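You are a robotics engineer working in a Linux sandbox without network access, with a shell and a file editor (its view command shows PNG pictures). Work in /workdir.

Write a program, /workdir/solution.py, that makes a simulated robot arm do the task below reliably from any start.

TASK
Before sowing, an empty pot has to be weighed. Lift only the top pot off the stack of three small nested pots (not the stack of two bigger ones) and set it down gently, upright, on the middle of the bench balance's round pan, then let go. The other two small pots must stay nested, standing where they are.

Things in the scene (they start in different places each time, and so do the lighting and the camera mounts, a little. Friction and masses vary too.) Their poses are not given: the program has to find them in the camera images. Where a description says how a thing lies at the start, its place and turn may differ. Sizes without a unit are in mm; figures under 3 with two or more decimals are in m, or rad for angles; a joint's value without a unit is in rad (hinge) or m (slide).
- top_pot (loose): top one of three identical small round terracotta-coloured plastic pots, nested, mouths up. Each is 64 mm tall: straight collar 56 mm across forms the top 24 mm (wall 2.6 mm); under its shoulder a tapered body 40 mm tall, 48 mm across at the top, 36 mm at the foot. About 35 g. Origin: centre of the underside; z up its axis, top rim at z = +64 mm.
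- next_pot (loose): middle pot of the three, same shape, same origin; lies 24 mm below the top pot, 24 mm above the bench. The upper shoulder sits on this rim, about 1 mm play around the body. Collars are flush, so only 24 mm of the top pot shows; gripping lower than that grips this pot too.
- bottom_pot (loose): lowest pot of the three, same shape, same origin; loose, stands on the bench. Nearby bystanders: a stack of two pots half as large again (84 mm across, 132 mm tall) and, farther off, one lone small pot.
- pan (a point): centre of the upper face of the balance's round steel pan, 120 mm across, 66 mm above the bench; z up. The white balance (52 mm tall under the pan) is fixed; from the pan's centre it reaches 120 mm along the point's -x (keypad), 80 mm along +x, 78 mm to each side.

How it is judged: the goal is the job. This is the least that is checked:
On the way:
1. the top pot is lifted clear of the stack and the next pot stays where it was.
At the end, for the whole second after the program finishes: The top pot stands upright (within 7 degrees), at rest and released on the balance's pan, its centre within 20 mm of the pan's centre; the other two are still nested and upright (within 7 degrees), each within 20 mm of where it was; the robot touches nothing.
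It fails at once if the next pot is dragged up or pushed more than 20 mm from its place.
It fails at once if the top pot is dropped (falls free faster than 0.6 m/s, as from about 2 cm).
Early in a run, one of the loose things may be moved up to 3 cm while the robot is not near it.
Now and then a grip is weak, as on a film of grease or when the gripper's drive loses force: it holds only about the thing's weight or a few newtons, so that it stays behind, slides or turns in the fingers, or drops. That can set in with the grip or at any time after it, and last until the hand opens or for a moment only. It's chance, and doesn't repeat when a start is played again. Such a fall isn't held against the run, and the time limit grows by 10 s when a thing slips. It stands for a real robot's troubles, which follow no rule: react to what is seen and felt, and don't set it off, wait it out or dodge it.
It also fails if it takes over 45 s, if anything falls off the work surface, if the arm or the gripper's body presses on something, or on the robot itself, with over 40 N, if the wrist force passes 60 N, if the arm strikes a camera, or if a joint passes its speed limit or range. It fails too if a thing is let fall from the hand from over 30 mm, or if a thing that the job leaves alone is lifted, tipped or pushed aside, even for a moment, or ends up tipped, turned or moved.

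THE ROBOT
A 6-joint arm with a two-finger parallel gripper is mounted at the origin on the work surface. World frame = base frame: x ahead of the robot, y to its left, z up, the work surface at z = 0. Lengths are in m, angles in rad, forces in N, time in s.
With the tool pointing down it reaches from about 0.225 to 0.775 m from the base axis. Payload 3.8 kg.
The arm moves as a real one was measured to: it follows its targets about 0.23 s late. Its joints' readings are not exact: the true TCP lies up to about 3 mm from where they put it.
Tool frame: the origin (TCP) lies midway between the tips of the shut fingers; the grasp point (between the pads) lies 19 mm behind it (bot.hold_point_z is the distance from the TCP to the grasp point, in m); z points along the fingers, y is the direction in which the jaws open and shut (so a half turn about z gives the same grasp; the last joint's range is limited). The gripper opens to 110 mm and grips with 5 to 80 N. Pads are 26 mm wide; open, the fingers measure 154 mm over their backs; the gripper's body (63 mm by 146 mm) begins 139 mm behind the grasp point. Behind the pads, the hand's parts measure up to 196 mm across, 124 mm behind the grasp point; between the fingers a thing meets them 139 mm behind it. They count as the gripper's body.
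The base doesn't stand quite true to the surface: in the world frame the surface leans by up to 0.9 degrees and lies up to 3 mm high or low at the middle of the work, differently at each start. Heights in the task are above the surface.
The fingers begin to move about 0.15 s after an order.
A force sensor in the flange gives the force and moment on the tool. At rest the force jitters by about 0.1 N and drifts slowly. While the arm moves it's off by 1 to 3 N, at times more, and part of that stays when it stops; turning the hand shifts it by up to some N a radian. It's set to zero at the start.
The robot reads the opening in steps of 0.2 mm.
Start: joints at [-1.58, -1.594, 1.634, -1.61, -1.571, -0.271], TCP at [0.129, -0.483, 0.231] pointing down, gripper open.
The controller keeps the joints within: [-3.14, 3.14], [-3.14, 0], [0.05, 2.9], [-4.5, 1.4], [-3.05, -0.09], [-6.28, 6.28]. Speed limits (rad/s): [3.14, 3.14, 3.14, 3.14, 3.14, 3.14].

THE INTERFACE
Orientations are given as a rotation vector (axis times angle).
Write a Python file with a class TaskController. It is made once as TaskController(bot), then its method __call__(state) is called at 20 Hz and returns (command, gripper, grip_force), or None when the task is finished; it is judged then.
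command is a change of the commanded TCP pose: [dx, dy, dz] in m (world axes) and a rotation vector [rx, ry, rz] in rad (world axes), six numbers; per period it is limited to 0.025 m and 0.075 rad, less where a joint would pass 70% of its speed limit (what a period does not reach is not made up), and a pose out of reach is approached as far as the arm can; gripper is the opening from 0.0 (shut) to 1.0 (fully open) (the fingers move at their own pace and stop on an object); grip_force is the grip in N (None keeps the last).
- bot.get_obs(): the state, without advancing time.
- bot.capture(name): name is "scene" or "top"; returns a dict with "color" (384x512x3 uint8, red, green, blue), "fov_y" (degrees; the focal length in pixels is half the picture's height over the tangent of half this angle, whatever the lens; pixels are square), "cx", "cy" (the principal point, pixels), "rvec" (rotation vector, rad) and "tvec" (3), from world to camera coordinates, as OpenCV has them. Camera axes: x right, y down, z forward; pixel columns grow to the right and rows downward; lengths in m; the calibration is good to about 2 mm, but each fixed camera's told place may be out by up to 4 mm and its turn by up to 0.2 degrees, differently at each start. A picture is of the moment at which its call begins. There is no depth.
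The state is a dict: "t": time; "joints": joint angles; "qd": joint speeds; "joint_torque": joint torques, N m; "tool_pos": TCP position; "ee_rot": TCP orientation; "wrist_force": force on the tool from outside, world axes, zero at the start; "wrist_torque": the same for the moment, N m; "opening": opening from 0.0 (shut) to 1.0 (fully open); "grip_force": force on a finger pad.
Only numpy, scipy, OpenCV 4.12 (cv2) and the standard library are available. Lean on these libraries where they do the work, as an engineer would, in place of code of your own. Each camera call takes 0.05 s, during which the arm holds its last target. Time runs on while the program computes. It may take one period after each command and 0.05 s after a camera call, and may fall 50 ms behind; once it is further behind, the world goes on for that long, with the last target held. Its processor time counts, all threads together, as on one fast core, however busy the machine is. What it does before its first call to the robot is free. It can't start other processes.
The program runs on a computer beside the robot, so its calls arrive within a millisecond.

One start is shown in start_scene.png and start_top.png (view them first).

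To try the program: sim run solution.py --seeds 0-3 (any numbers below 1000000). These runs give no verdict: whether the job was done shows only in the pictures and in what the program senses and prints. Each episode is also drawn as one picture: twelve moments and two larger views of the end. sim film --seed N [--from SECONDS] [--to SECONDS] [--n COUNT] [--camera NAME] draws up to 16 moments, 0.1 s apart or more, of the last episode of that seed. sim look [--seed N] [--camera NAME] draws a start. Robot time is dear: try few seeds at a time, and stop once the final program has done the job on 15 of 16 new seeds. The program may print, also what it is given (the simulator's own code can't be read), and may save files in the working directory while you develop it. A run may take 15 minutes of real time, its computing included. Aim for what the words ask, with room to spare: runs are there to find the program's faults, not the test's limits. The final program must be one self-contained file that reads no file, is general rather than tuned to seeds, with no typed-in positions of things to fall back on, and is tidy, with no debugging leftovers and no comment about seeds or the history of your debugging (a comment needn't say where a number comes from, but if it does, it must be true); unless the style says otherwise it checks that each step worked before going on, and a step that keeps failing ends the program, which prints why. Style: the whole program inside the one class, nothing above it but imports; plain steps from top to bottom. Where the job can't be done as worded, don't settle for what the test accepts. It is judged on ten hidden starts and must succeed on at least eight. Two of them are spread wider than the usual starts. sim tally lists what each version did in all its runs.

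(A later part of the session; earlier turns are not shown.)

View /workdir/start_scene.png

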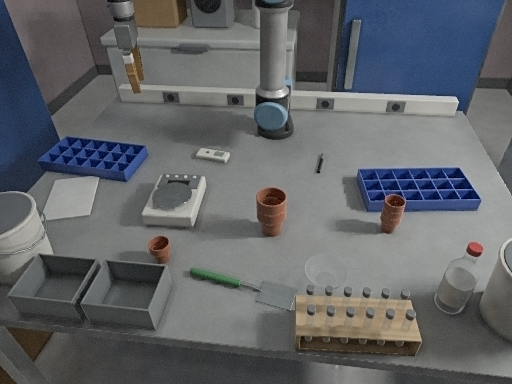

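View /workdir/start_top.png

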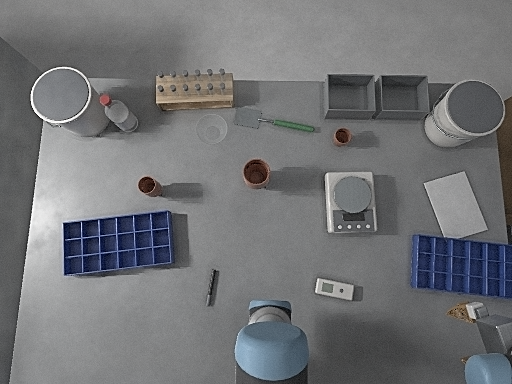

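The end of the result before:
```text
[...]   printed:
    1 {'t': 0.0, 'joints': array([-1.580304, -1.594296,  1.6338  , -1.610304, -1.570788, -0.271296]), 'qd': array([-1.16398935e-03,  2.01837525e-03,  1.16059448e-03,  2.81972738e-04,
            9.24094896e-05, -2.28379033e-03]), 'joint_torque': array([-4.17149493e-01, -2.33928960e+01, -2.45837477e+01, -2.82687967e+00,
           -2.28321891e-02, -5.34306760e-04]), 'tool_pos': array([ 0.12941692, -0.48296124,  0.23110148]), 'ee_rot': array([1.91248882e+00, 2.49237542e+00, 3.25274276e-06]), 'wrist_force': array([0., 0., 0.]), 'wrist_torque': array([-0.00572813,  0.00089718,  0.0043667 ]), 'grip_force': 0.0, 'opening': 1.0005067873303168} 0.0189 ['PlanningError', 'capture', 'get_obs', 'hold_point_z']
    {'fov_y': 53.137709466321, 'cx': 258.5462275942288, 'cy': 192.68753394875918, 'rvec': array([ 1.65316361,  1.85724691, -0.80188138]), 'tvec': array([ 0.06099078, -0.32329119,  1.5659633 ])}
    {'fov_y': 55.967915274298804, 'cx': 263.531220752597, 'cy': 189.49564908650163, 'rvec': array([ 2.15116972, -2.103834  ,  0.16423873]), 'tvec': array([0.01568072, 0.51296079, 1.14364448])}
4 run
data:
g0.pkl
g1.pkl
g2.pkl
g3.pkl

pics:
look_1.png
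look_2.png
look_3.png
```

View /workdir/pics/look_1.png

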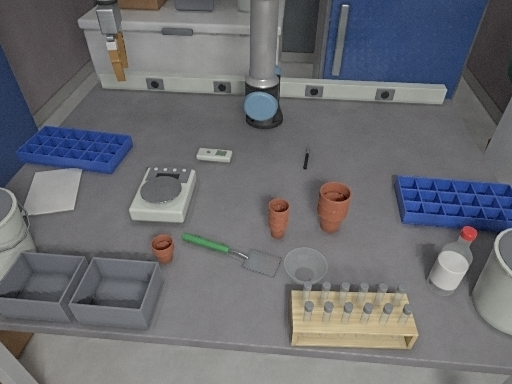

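```bash
cd /workdir; for s in $(seq 4 15); do sim look --seed $s --camera top >/dev/null; done; ls pics; python3 -c "
import cv2,numpy as np,glob
f=sorted(glob.glob('pics/look_*'),key=lambda s:int(s.split('_')[1].split('.')[0]))[3:]
im=[cv2.imread(x) for x in f]
cv2.imwrite('m.png',np.vstack([np.hstack(im[i*4:i*4+4]) for i in range(3)]))
import pickle
rows=[]
for k in range(4):
    d=pickle.load(open(f'data/g{k}.pkl','rb'))
    rows.append(np.hstack([cv2.resize(d[n][0]['color'][y:y+140,110:430,::-1],None,fx=3,fy=3,interpolation=cv2.INTER_CUBIC) for n,y in(('scene',140),('top',110))]))
    print([np.std(d[n][0]['color'].astype(float)-d[n][1]['color']) for n in ('scene','top')])
    for n in('scene','top'):
        c=d[n][0];R=cv2.Rodrigues(c['rvec'])[0];print(-R.T@c['tvec'])
cv2.imwrite('z.png',np.vstack(rows))
"
```

View /workdir/m.png

View /workdir/z.png

```text
look_1.png
look_10.png
look_11.png
look_12.png
look_13.png
look_14.png
look_15.png
look_2.png
look_3.png
look_4.png
look_5.png
look_6.png
look_7.png
look_8.png
look_9.png
[np.float64(3.2480059260783394), np.float64(4.377495720159326)]
[1.36832162 0.11215187 0.83350538]
[0.31620762 0.01824164 1.2163508 ]
[np.float64(3.4576631888678935), np.float64(4.248019068444118)]
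[1.3566321 0.1013064 0.8424752]
[0.31457785 0.00873198 1.21336799]
[np.float64(2.9892299824124704), np.float64(4.147592514740118)]
[1.3624458  0.0949267  0.79598129]
[0.32484628 0.01399306 1.21668606]
[np.float64(3.2873026826526144), np.float64(4.183793685184643)]
[1.3507967  0.10920371 0.84632773]
[ 0.32508432 -0.00679508  1.19424411]
```

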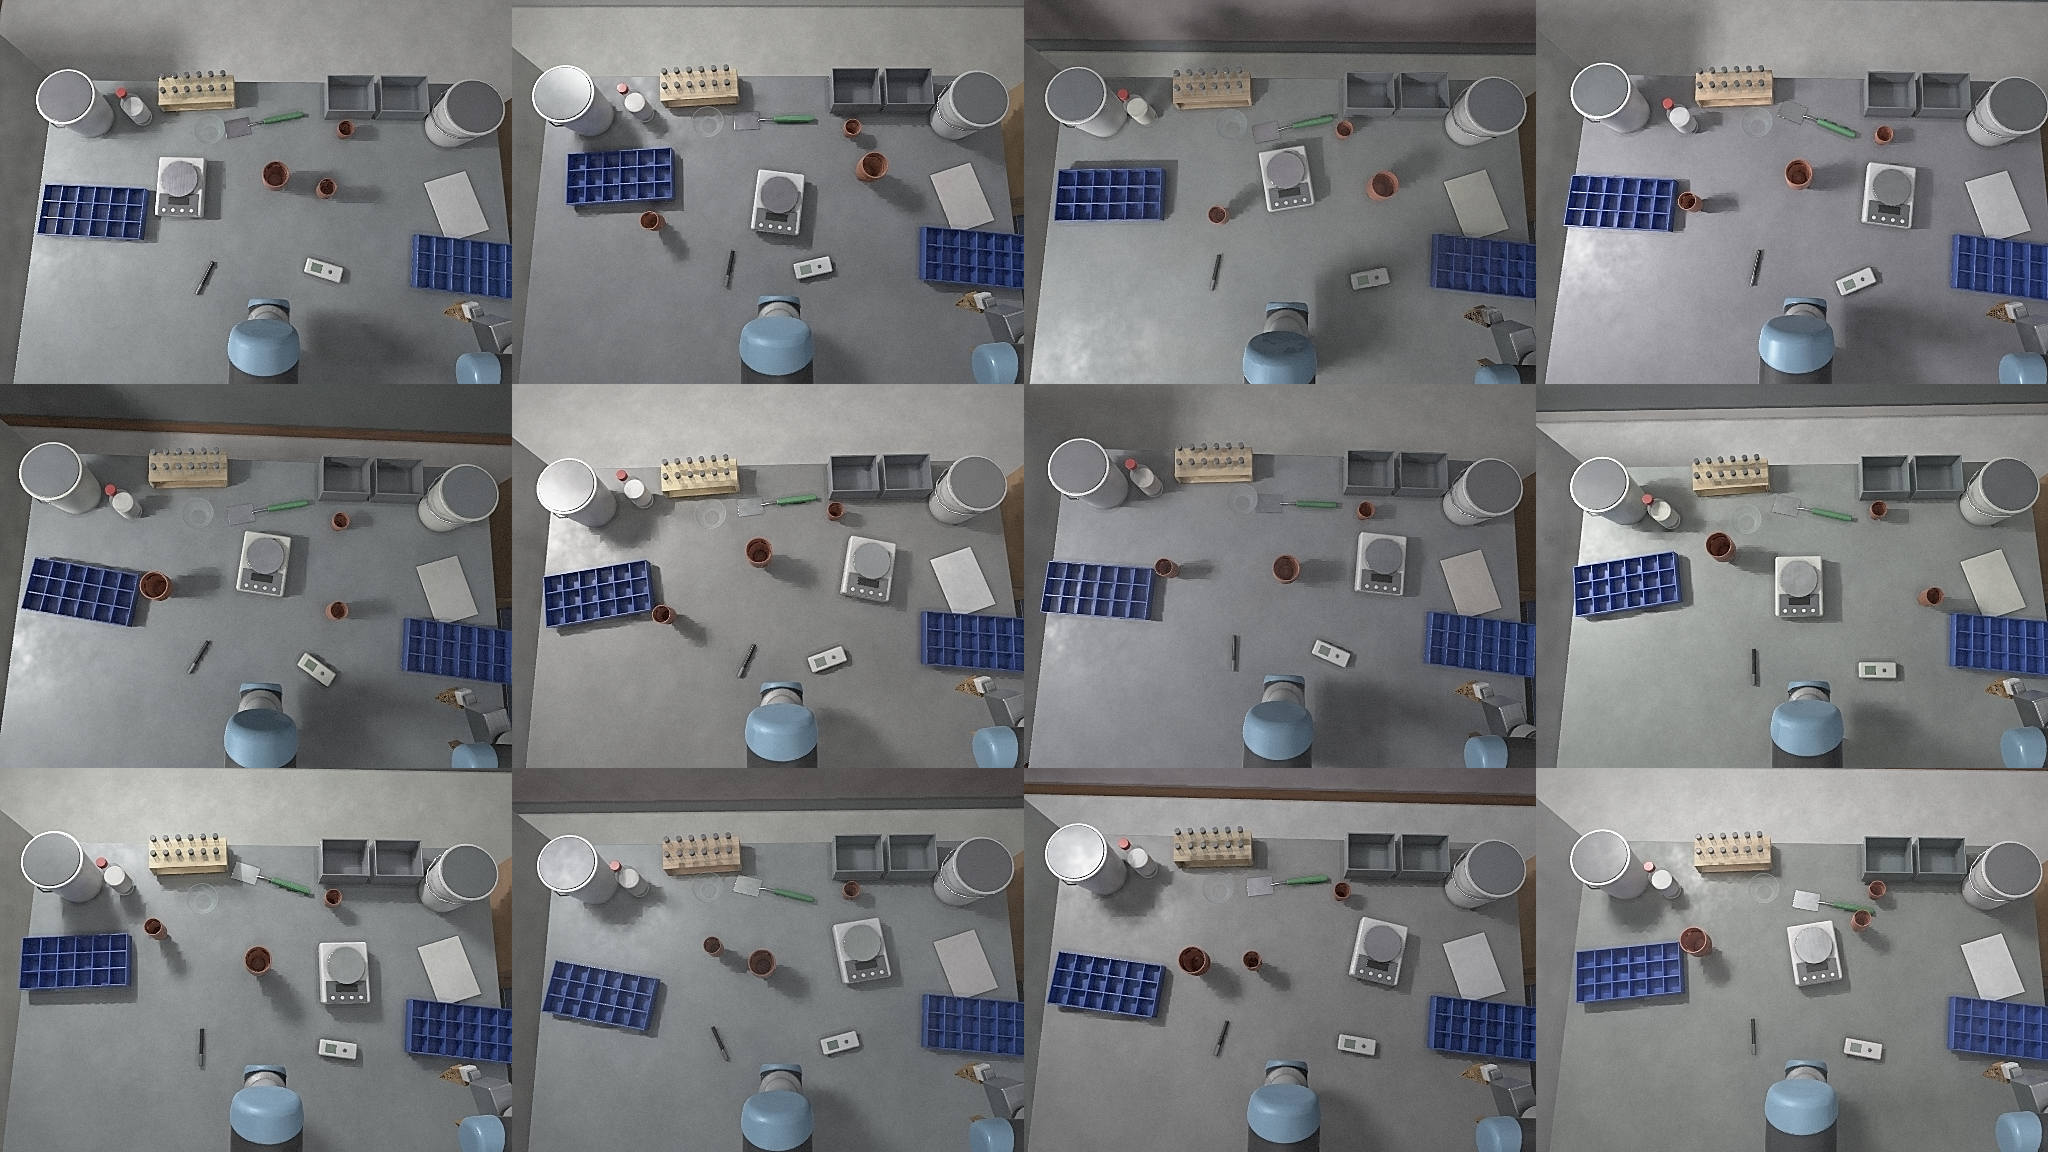

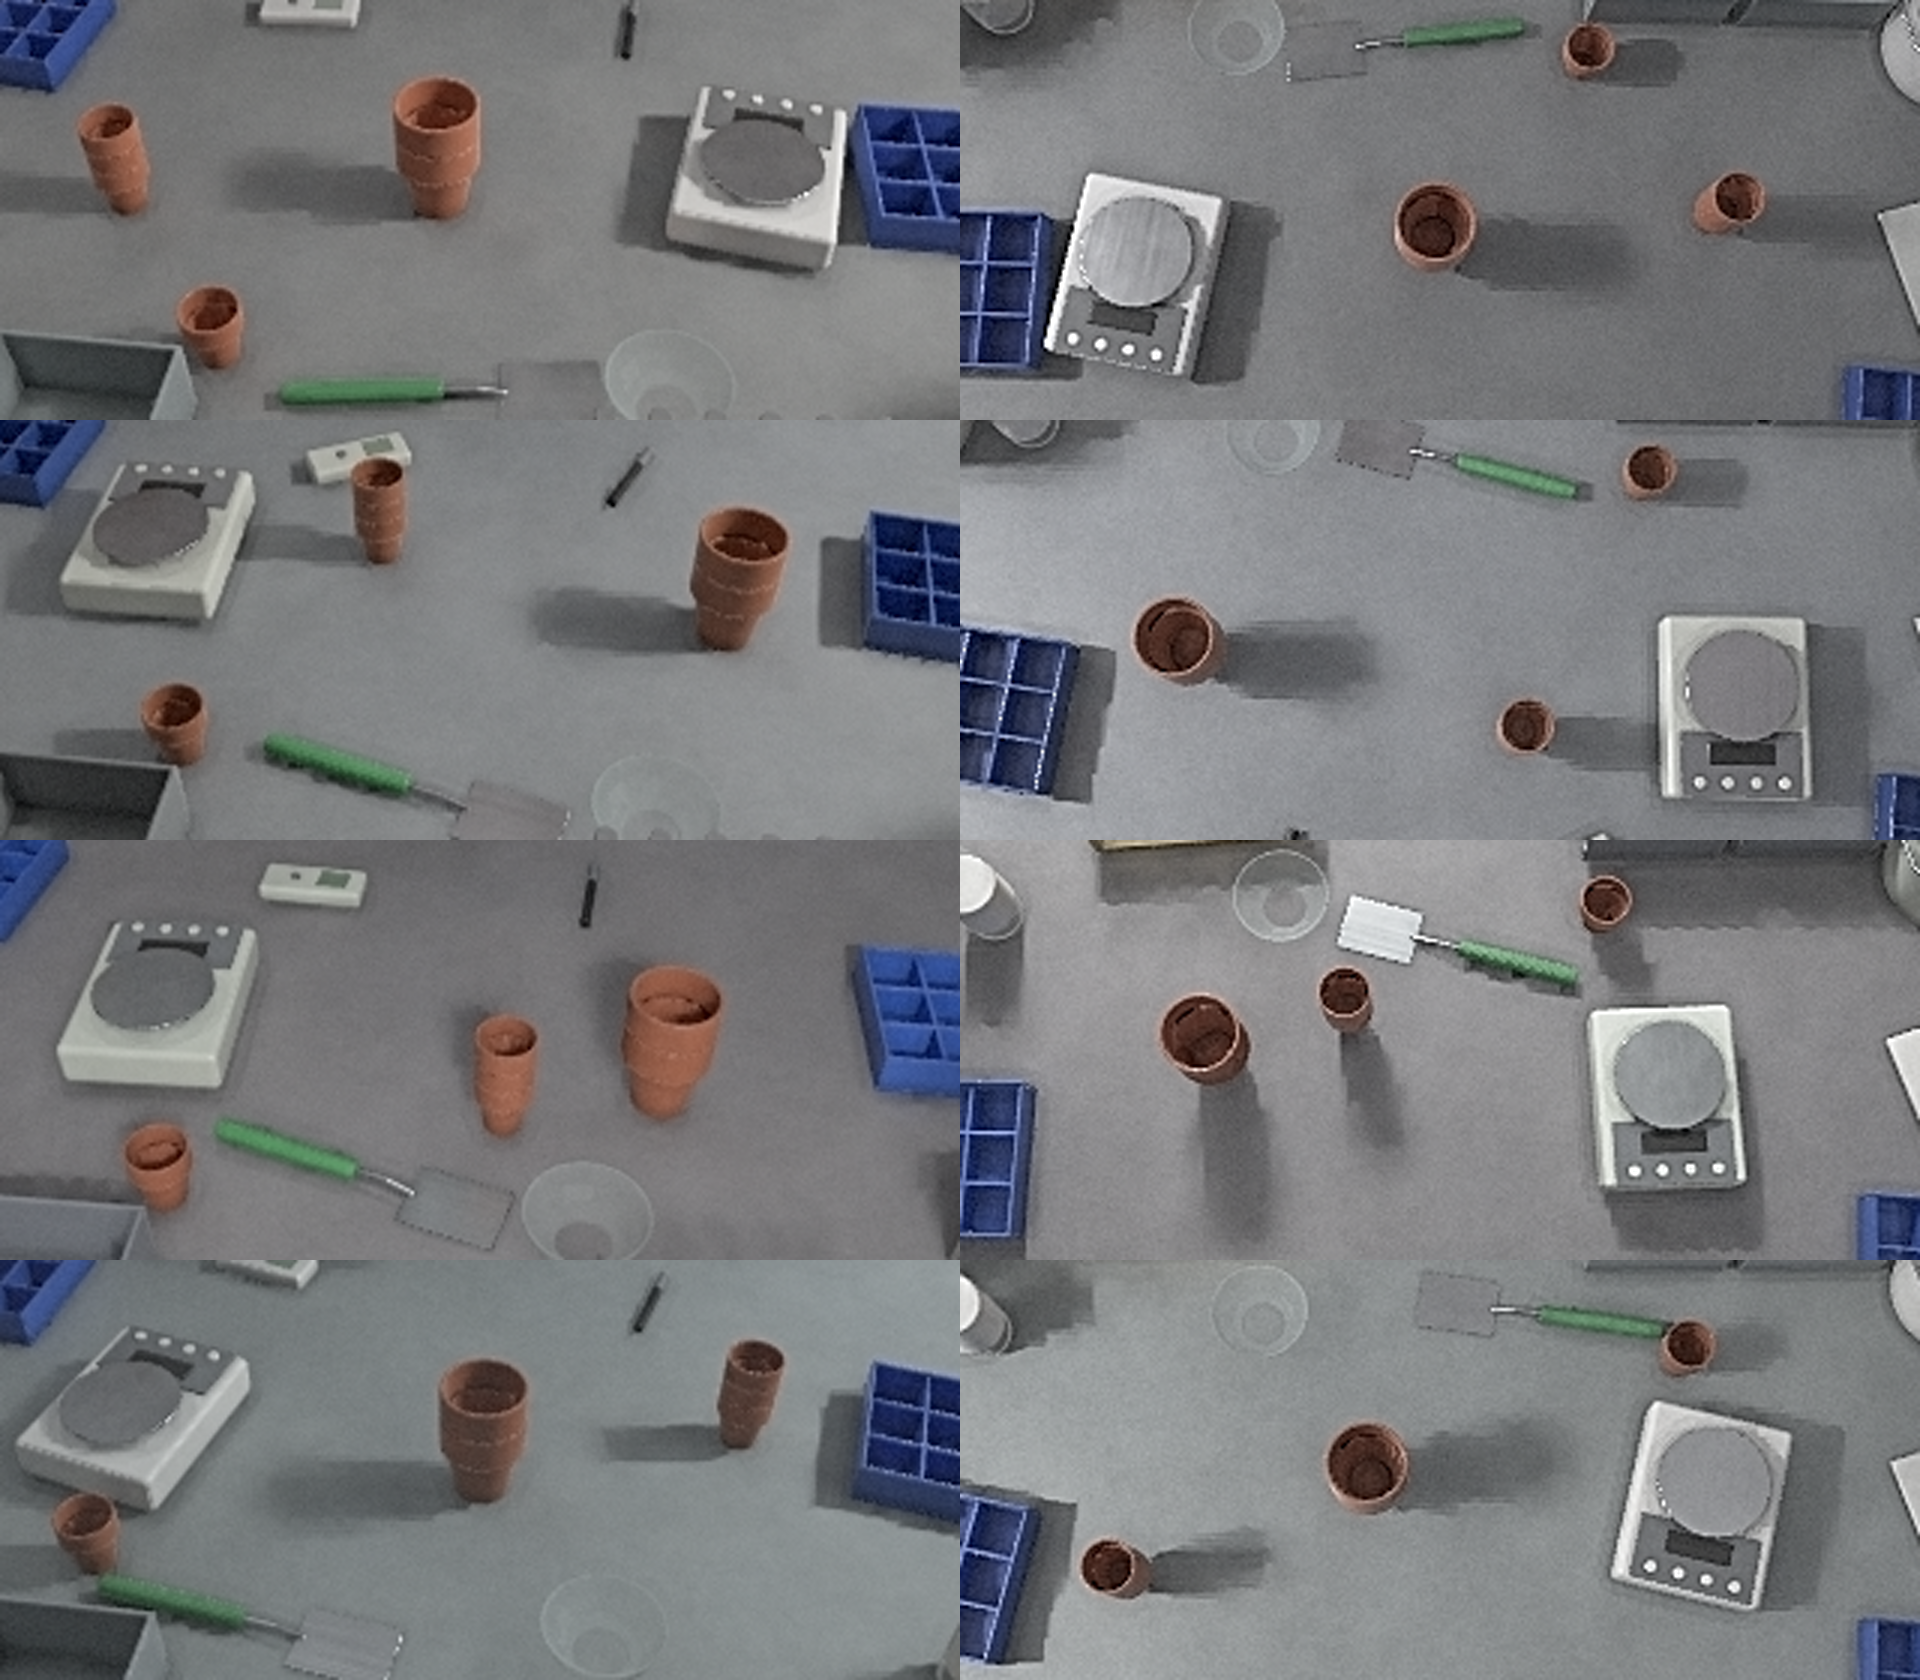

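```bash
cd /workdir; cat > c.py <<'E'
import cv2,numpy as np,pickle
rows=[]
for k in range(4):
    d=pickle.load(open(f'data/g{k}.pkl','rb'))
    r=[]
    for n in('scene','top'):
        im=d[n][0]['color']
        hsv=cv2.cvtColor(im.astype(np.float32)/255,cv2.COLOR_RGB2HSV)
        h=(hsv[...,0]+180)%360-180
        v=cv2.applyColorMap(np.clip((h+10)*4,0,255).astype(np.uint8),cv2.COLORMAP_JET)
        v=(v*np.clip(hsv[...,1:2]*2,0,1)*((h>-20)&(h<60))[...,None]).astype(np.uint8)
        r.append(v)
    rows.append(np.hstack(r))
cv2.imwrite('z.png',np.vstack([np.hstack(rows[:2]),np.hstack(rows[2:])]))
d=pickle.load(open('data/g0.pkl','rb'))
out=[]
for n in('scene','top'):
    c=d[n][0];R=cv2.Rodrigues(c['rvec'])[0];f=192/np.tan(np.radians(c['fov_y']/2));K=np.array([[f,0,c['cx']],[0,f,c['cy']],[0,0,1]])
    H=K@np.c_[R[:,0],R[:,1],c['tvec']]@np.array([[0,-.002,1.1],[-.002,0,1],[0,0,1]])
    out.append(cv2.warpPerspective(c['color'][...,::-1],H,(1000,750),flags=cv2.WARP_INVERSE_MAP|cv2.INTER_CUBIC))
cv2.imwrite('m.png',np.hstack([out[1],cv2.addWeighted(out[0],.5,out[1],.5,0)]))
E
python3 c.py
```

View /workdir/m.png

View /workdir/z.png

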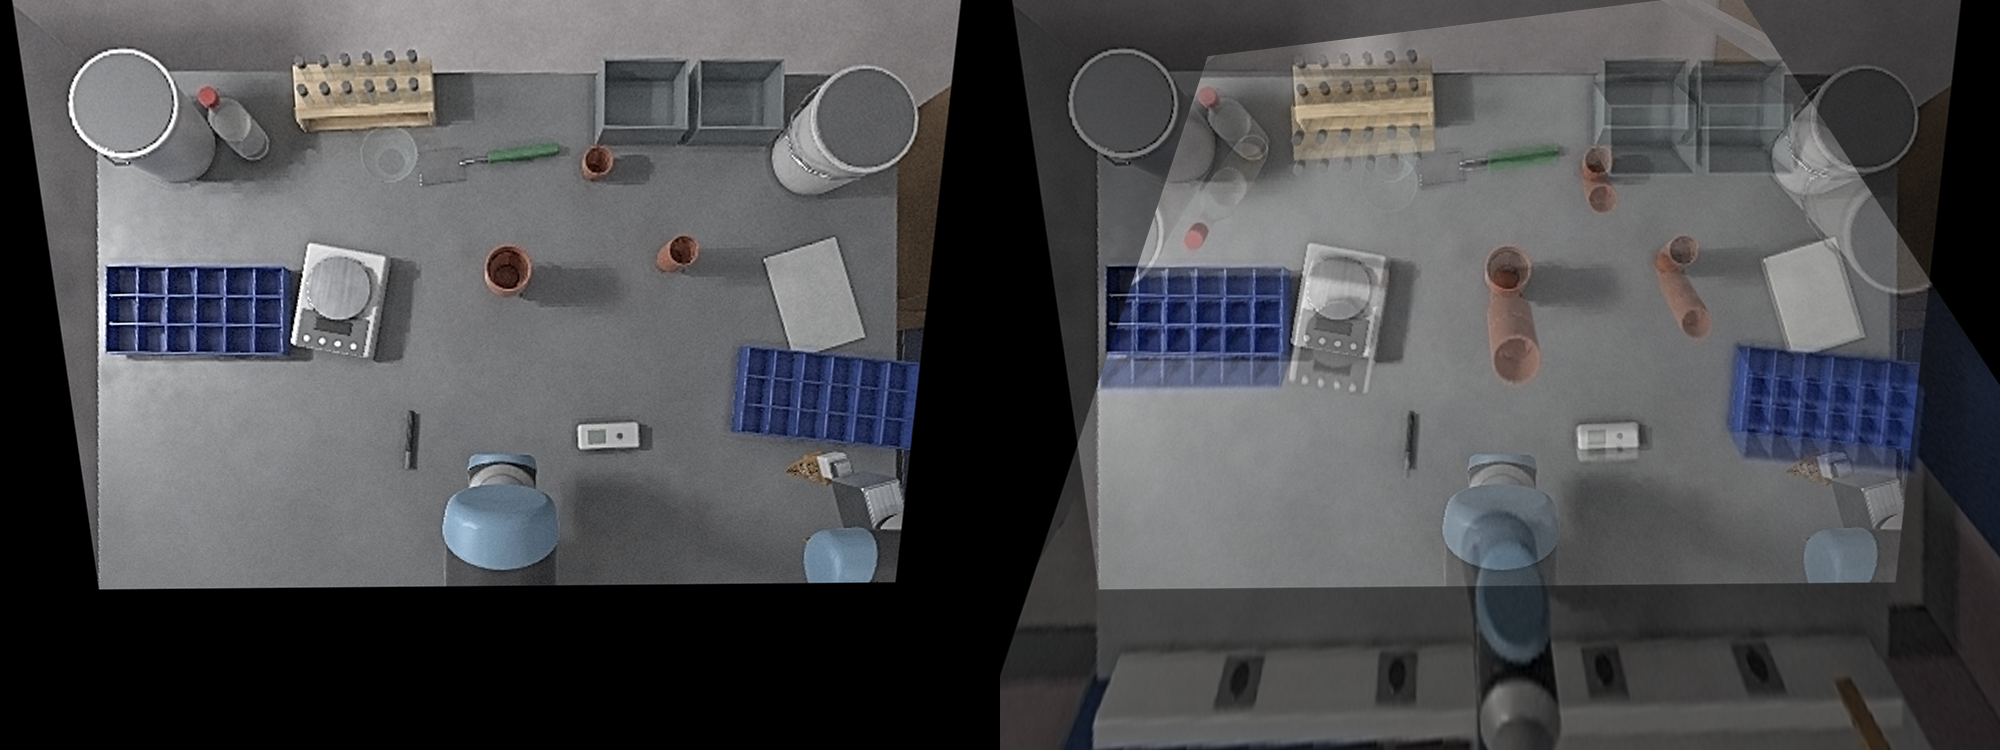

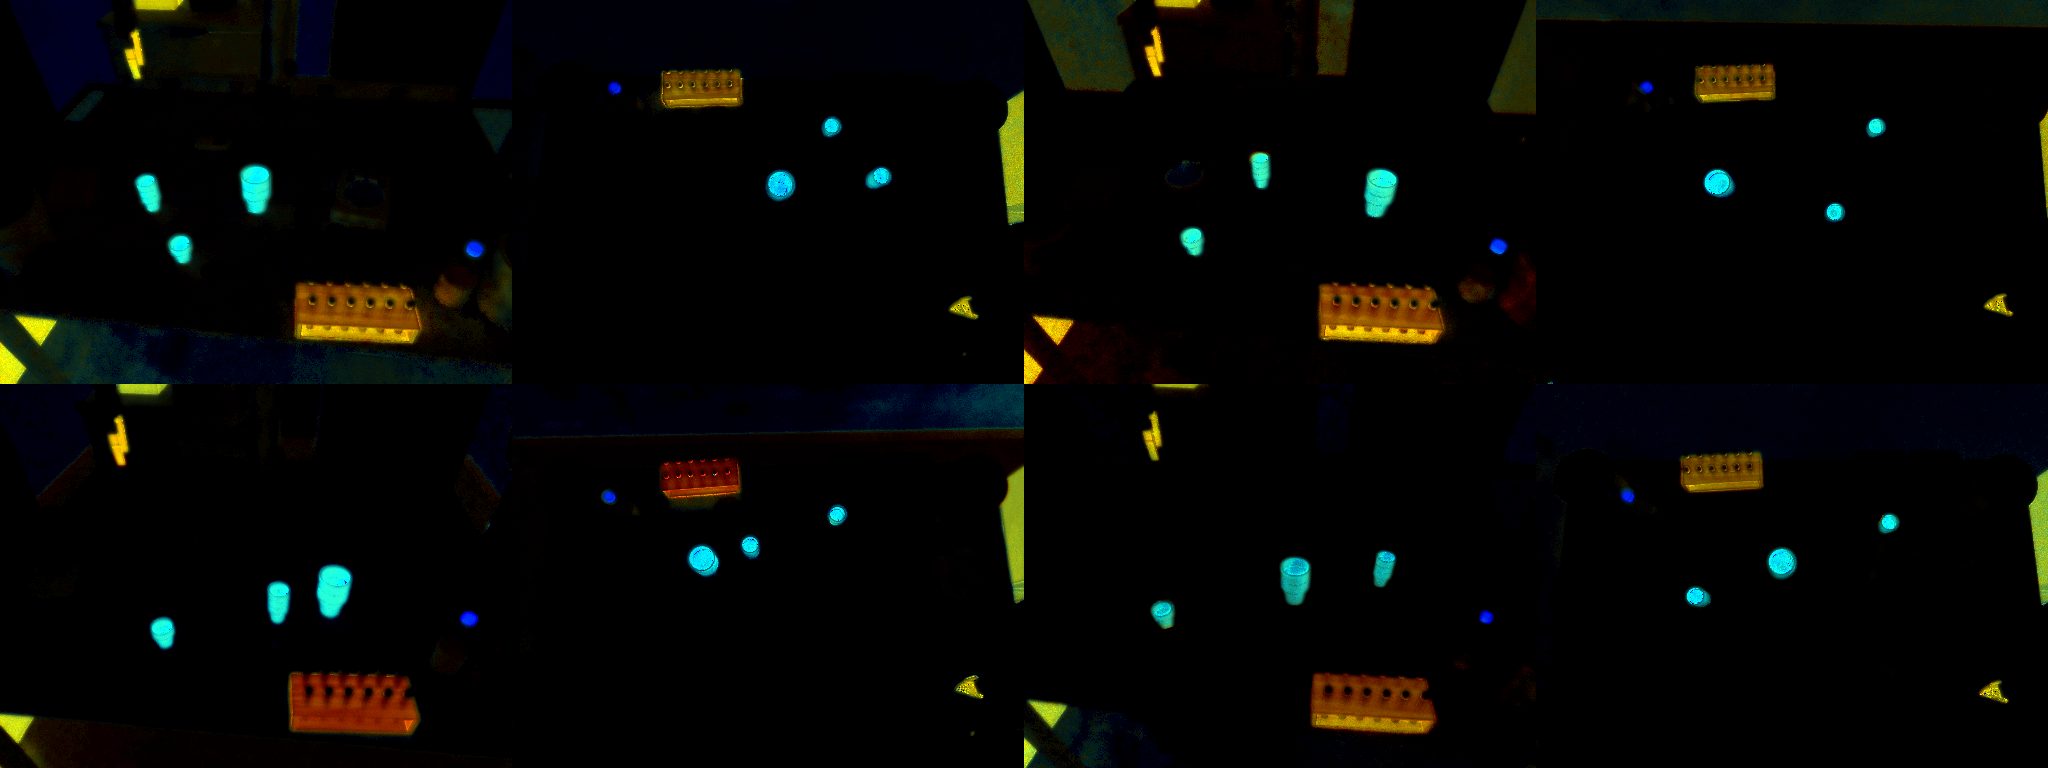

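```bash
cd /workdir; cat > per.py <<'E'
import cv2,numpy as np
from scipy.optimize import minimize, least_squares
from scipy.ndimage import map_coordinates
class P:
    POT=((0,.018),(.040,.028),(.064,.028))
    PAIR=((0,.018),(.040,.028),(.088,.028))
    STACK=((0,.018),(.040,.028),(.112,.028))
    BIG=((0,.027),(.060,.042),(.132,.042))
    UP=np.array([0,0,1.])
    def view(self,shot):
        f=shot['color'].shape[0]/2/np.tan(np.radians(shot['fov_y'])/2)
        K=np.array([[f,0,shot['cx']],[0,f,shot['cy']],[0,0,1]])
        rgb=shot['color'].astype(np.float32)
        hue,sat,val=cv2.split(cv2.cvtColor(cv2.GaussianBlur(rgb,(0,0),.6),cv2.COLOR_RGB2HSV))
        vivid=np.clip((sat-.33)/.1,-1,1)
        clay=(hue>5)&(hue<23); amber=(hue>=23)&(hue<45)
        return dict(P=K@np.c_[cv2.Rodrigues(np.asarray(shot['rvec']))[0],shot['tvec']],grey=rgb.mean(2),rgb=shot['color'],
            clay=np.where(clay,vivid,np.where(amber&(vivid>0),0,-1)).astype(np.float32),
            amber=np.where(amber,vivid,-1).astype(np.float32))
    def project(self,v,p):
        q=p@v['P'][:,:3].T+v['P'][:,3]
        return q[...,:2]/q[...,2:]
    def unproject(self,v,px,z):
        P=v['P'];q=np.linalg.solve(np.c_[P[:,:2],P[:,2]*z+P[:,3]],[*px,1])
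        return np.array([q[0]/q[2],q[1]/q[2],z])
    A=np.linspace(0,2*np.pi,24,endpoint=False); RING=np.c_[np.cos(A),np.sin(A)]
    def outline(self,v,shape,foot,axis=UP):
        a=np.array([-axis[2],0,axis[0]]) if abs(axis[1])<.9 else np.array([0,axis[2],-axis[1]])
        a/=np.linalg.norm(a);ring=self.RING@np.array([a,np.cross(axis,a)])
        pts=np.vstack([foot+h*axis+r*ring for h,r in shape])
        return cv2.convexHull(self.project(v,pts).astype(np.float32))[:,0]
    def cover(self,ev,poly):
        lo=np.floor(poly.min(0))-1; size=np.minimum(np.ceil(poly.max(0))-lo+2,120).astype(int)
        m=np.zeros((size[1]*4,size[0]*4),np.uint8)
        cv2.fillConvexPoly(m,np.round(((poly-lo+.5)*4-.5)*16).astype(np.int32),255,shift=4)
        m=cv2.resize(m,tuple(size),interpolation=cv2.INTER_AREA)/255
        e=cv2.getRectSubPix(ev,tuple(size),tuple(lo+(size-1)/2))
        return (m*e).sum(),m.sum()
    def fit(self,views,shape,foot,free=2):
        def cost(d):
            return -sum(self.cover(v['clay'],self.outline(v,shape,foot+np.r_[d,[0]*(3-free)]))[0] for v in views)
        r=minimize(cost,np.zeros(free),method='Nelder-Mead',options=dict(initial_simplex=np.vstack([np.zeros(free),.006*np.eye(free)]),xatol=3e-4,fatol=1,maxfev=120))
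        p=foot+np.r_[r.x,[0]*(3-free)]
        return p,[np.divide(*self.cover(v['clay'],self.outline(v,shape,p))) for v in views],r.nfev
    def blobs(self,v):
        n,lab,st,c=cv2.connectedComponentsWithStats((v['clay']>0).astype(np.uint8))
        return [(c[i],st[i,4]) for i in range(1,n) if st[i,4]>100]
if __name__=='__main__':
  import pickle,time
  np.set_printoptions(precision=4,suppress=True)
  p=P()
  for k in range(4):
    d=pickle.load(open(f'data/g{k}.pkl','rb'))
    t=time.time();vs=[p.view(d[n][0]) for n in('scene','top')];print(time.time()-t)
    for c,a in p.blobs(vs[1]):
        for nm in('POT','STACK','BIG'):
            sh=getattr(p,nm);f=p.unproject(vs[1],c,sh[-1][0]*.7)*[1,1,0]
            t=time.time();r=p.fit(vs,sh,f);t=time.time()-t
            sc=sum(p.cover(v['clay'],p.outline(v,sh,r[0]))[0] for v in vs)
            if min(r[1])>.8: print(k,a,nm,r[0],np.round(r[1],2),r[2],round(sc),round(t,3),'|',p.fit(vs,sh,r[0],3)[0],p.fit(vs[:1],sh,r[0])[0],p.fit(vs[1:],sh,r[0])[0])
E
python3 per.py
```

```text
0.020795345306396484
0 449 POT [ 0.544  -0.0074  0.    ] [0.96 0.98] 32 630 0.008 | [ 0.544  -0.0094  0.0783] [ 0.5356 -0.009   0.    ] [ 0.55   -0.0134  0.    ]
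0 449 STACK [ 0.5438 -0.0089  0.    ] [0.97 0.99] 37 936 0.009 | [ 0.5447 -0.0103  0.0307] [ 0.5369 -0.0089  0.    ] [ 0.5499 -0.0096  0.    ]
0.014898061752319336
1 458 STACK [0.5221 0.2837 0.    ] [0.94 0.81] 35 925 0.013 | [0.5239 0.2843 0.028 ] [0.5113 0.2831 0.    ] [0.5259 0.2932 0.    ]
0.014461994171142578
2 540 POT [0.5775 0.2362 0.    ] [0.99 0.84] 46 680 0.016 | [0.5775 0.2398 0.0708] [0.5776 0.2349 0.    ] [0.5879 0.2633 0.    ]
2 540 STACK [0.5797 0.2359 0.    ] [0.99 0.87] 45 1042 0.016 | [0.5796 0.2411 0.0248] [0.5782 0.2329 0.    ] [0.5818 0.2523 0.    ]
0.012006998062133789
```

```bash
cd /workdir; cat > c.py <<'E'
from per import *
import pickle
np.set_printoptions(precision=4,suppress=True,linewidth=200)
p=P()
rows=[]
for k in range(4):
    d=pickle.load(open(f'data/g{k}.pkl','rb'))
    vs=[p.view(d[n][0]) for n in('scene','top')]
    ims=[cv2.resize(v['rgb'][...,::-1],None,fx=6,fy=6,interpolation=cv2.INTER_CUBIC) for v in vs]
    row=[]
    for c,a in p.blobs(vs[1]):
        best=[]
        for nm in('POT','STACK','BIG'):
            sh=getattr(p,nm);f=p.unproject(vs[1],c,sh[-1][0]*.7)*[1,1,0]
            r=p.fit(vs,sh,f)
            sc=sum(p.cover(v['clay'],p.outline(v,sh,r[0]))[0] for v in vs)
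            best.append((sc,nm,sh,r))
        sc,nm,sh,r=max(best)
        print(k,a,nm,[round(b[0]) for b in best],r[0],np.round(r[1],2),'|',p.fit(vs,sh,r[0],3)[0],p.fit(vs[:1],sh,r[0])[0],p.fit(vs[1:],sh,r[0])[0])
        for v,im in zip(vs,ims):
            o=(p.outline(v,sh,r[0])+.5)*6-.5
            cv2.polylines(im,[o.astype(np.int32)],True,(0,255,0))
            m=cv2.resize(v['clay'],None,fx=6,fy=6)>0
            cv2.drawContours(im,cv2.findContours(m.astype(np.uint8),0,1)[0],-1,(255,0,0))
            row.append(cv2.getRectSubPix(im,(300,320),tuple(map(float,o.mean(0)))))
    rows.append(np.hstack(row[:6]))
cv2.imwrite('z.png',np.vstack(rows))
E
python3 c.py
```

View /workdir/z.png

```text
0 148 POT [370, -27, -1095] [ 0.7536 -0.1807  0.    ] [0.63 0.19] | [ 0.7542 -0.1806 -0.0014] [ 0.7543 -0.1795  0.    ] [ 0.7559 -0.1859  0.    ]
0 248 STACK [377, 537, -403] [ 0.5738 -0.3258  0.    ] [0.66 0.25] | [ 0.5728 -0.3272 -0.0042] [ 0.5759 -0.3242  0.    ] [ 0.5727 -0.3292  0.    ]
0 449 BIG [630, 936, 1113] [ 0.5367 -0.0094  0.    ] [0.72 0.38] | [ 0.5353 -0.0099 -0.0036] [ 0.5356 -0.0091  0.    ] [ 0.5383 -0.0139  0.    ]
1 155 POT [314, -86, -1149] [ 0.7284 -0.2189  0.    ] [0.54 0.17] | [ 0.7283 -0.2204 -0.0043] [ 0.7285 -0.2193  0.    ] [ 0.7284 -0.2189  0.    ]
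1 458 BIG [589, 925, 981] [0.5174 0.2797 0.    ] [0.62 0.28] | [ 0.5143  0.2818 -0.0071] [0.5176 0.2798 0.    ] [0.5166 0.2763 0.    ]
1 188 STACK [314, 353, -489] [ 0.44   -0.0817  0.    ] [0.51 0.2 ] | [ 0.4332 -0.0827 -0.0096] [ 0.4403 -0.0802  0.    ] [ 0.4345 -0.0803  0.    ]
2 155 POT [421, -10, -1122] [ 0.7356 -0.2015  0.    ] [0.66 0.21] | [ 0.7306 -0.2032 -0.0086] [ 0.7372 -0.2019  0.    ] [ 0.7278 -0.1947  0.    ]
2 184 STACK [425, 555, -429] [0.6205 0.0869 0.    ] [0.66 0.17] | [ 0.6168  0.0877 -0.0071] [0.622  0.0864 0.    ] [0.6138 0.0922 0.    ]
2 540 BIG [680, 1042, 1402] [0.5737 0.2344 0.    ] [0.77 0.47] | [ 0.5706  0.2355 -0.0057] [0.5762 0.2336 0.    ] [0.5689 0.2377 0.    ]
3 160 POT [34, -357, -1407] [ 0.6953 -0.2945  0.    ] [-0.02  0.15] | [ 0.6955 -0.2932  0.0022] [ 0.6815 -0.2973  0.    ] [ 0.7027 -0.2925  0.    ]
3 475 STACK [96, 250, 113] [0.5592 0.0594 0.    ] [-0.09  0.93] | [0.5578 0.0581 0.0411] [0.5108 0.0583 0.    ] [0.5652 0.0594 0.    ]
3 200 POT [-100, -112, -996] [0.459  0.3274 0.    ] [-0.57  0.44] | [0.4531 0.3125 0.0555] [0.3819 0.3284 0.    ] [0.4619 0.3279 0.    ]
```

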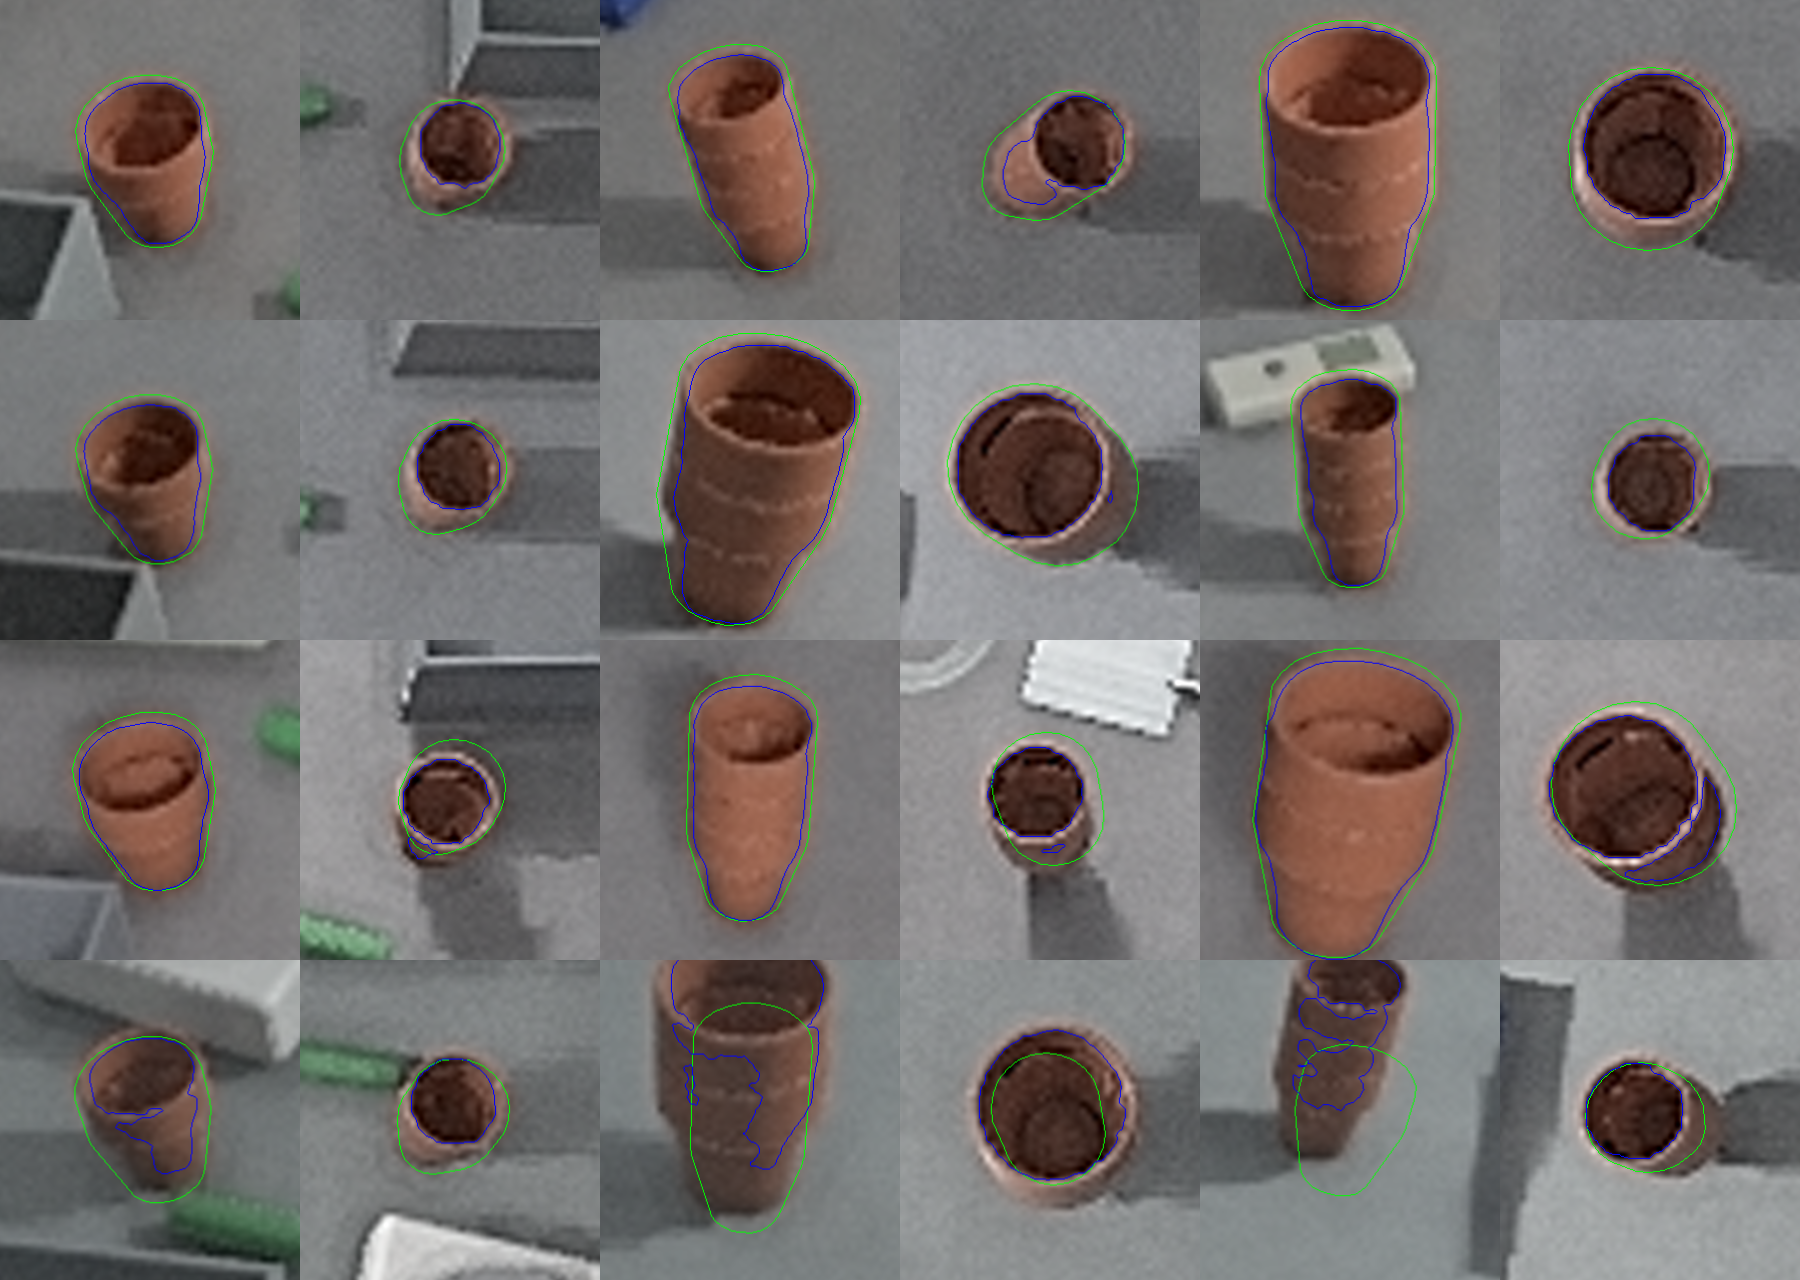

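```bash
cd /workdir; python3 - <<'E'
s=open('per.py').read()
a=s.index("        hue,sat,val");b=s.index("    def project")
s=s[:a]+'''        tint=np.median(rgb[96:288:4,128:384:4].reshape(-1,3),axis=0)
        r,g,b=cv2.split(cv2.GaussianBlur(rgb*(tint.mean()/tint).astype(np.float32),(0,0),.7))
        warmth=r-(g+b)/2
        hue=(g-b)/np.maximum(r-b,1)
        peak=np.maximum(cv2.dilate(warmth,np.ones((7,7))),28)
        vivid=np.clip(4*(warmth/peak-.5),-1,1)
        clay=(hue>.06)&(hue<.39); amber=(hue>=.39)&(hue<.75)
        return dict(P=K@np.c_[cv2.Rodrigues(np.asarray(shot['rvec']))[0],shot['tvec']],grey=rgb.mean(2),rgb=shot['color'],hue=hue,warmth=warmth,
            clay=np.where(clay,vivid,np.where(amber&(vivid>0),0,-1)).astype(np.float32),
            amber=np.where(amber,vivid,-1).astype(np.float32))
'''+s[b:]
open('per.py','w').write(s)
E
cat >> c.py <<'E'
for k in range(4):
    d=pickle.load(open(f'data/g{k}.pkl','rb'))
    for n in('scene','top'):
        v=p.view(d[n][0]);m=v['clay']>.5;a=v['amber']>.5
        if n=='scene': a[100:]=0;a[:35]=0
        else: a[:280]=0
        print(k,n,np.percentile(v['hue'][m],[2,50,98]),np.percentile(v['warmth'][m],[5,50]),np.percentile(v['hue'][a],[2,50,98]),np.percentile(v['warmth'][a],[5,50]))
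E
python3 c.py
```

View /workdir/z.png

```text
0 264 POT [586, 244, -791] [ 0.7542 -0.1809  0.    ] [0.74 0.77] | [ 0.7542 -0.1803  0.0021] [ 0.7526 -0.1794  0.    ] [ 0.7571 -0.1848  0.    ]
0 363 STACK [511, 771, -70] [ 0.5742 -0.3263  0.    ] [0.76 0.69] | [ 0.5734 -0.3267 -0.0008] [ 0.5759 -0.3238  0.    ] [ 0.5755 -0.3316  0.    ]
0 686 BIG [640, 940, 1591] [ 0.5387 -0.0094  0.    ] [0.84 0.89] | [ 0.5388 -0.0093  0.0024] [ 0.5355 -0.0081  0.    ] [ 0.54   -0.0114  0.    ]
1 268 POT [592, 237, -789] [ 0.7286 -0.2194  0.    ] [0.75 0.81] | [ 0.7288 -0.2193  0.0015] [ 0.7284 -0.2184  0.    ] [ 0.7304 -0.2217  0.    ]
1 706 BIG [687, 1033, 1708] [0.5183 0.2822 0.    ] [0.86 0.84] | [ 0.5181  0.2823 -0.0005] [0.5186 0.282  0.    ] [0.5183 0.283  0.    ]
1 318 STACK [537, 707, -37] [ 0.4378 -0.0812  0.    ] [0.76 0.89] | [ 0.4366 -0.0815 -0.0039] [ 0.4415 -0.0792  0.    ] [ 0.4367 -0.0826  0.    ]
2 263 POT [605, 180, -859] [ 0.7345 -0.201   0.    ] [0.75 0.72] | [ 0.732  -0.2022 -0.0068] [ 0.7371 -0.2012  0.    ] [ 0.7288 -0.1972  0.    ]
2 328 STACK [599, 821, -65] [0.6188 0.0885 0.    ] [0.75 0.77] | [ 0.6182  0.0886 -0.0044] [0.6223 0.087  0.    ] [0.6174 0.0928 0.    ]
2 721 BIG [724, 1091, 1737] [0.5718 0.2368 0.    ] [0.81 0.86] | [ 0.5712  0.2371 -0.0032] [0.5773 0.2341 0.    ] [0.5714 0.241  0.    ]
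3 273 POT [473, 204, -839] [ 0.6934 -0.2932  0.    ] [0.58 0.68] | [ 0.6956 -0.2907  0.0121] [ 0.6847 -0.2968  0.    ] [ 0.7    -0.2941  0.    ]
3 696 BIG [622, 920, 1430] [0.5521 0.0555 0.    ] [0.71 0.81] | [0.5539 0.0551 0.015 ] [0.5362 0.0538 0.    ] [0.5579 0.0558 0.    ]
3 371 STACK [393, 684, 0] [0.4529 0.3154 0.    ] [0.63 0.74] | [0.4539 0.3131 0.0186] [0.4309 0.3186 0.    ] [0.4565 0.3183 0.    ]
0 scene [0.2188 0.2516 0.2727] [34.2254 50.264 ] [0.4695 0.5303 0.5463] [25.2366 35.6895]
0 top [0.1672 0.2254 0.258 ] [25.0471 33.1379] [0.4946 0.5182 0.5297] [19.9869 28.3245]
1 scene [0.2421 0.2779 0.3003] [26.849  39.5084] [0.5157 0.5431 0.5592] [22.816  32.7564]
1 top [0.2053 0.242  0.2729] [23.9757 31.6744] [0.4886 0.514  0.5327] [20.3983 29.1797]
2 scene [0.2417 0.2805 0.2929] [39.7446 56.3584] [0.5687 0.585  0.6011] [28.8967 40.4146]
2 top [0.1884 0.2337 0.2911] [22.9285 31.4823] [0.5049 0.5439 0.5596] [19.627  27.9332]
3 scene [0.1755 0.2297 0.2685] [20.3435 27.9557] [0.4217 0.4711 0.5004] [18.6484 24.9772]
3 top [0.1903 0.2277 0.2868] [21.4376 29.4356] [0.4474 0.4834 0.5117] [18.8192 25.9399]
```

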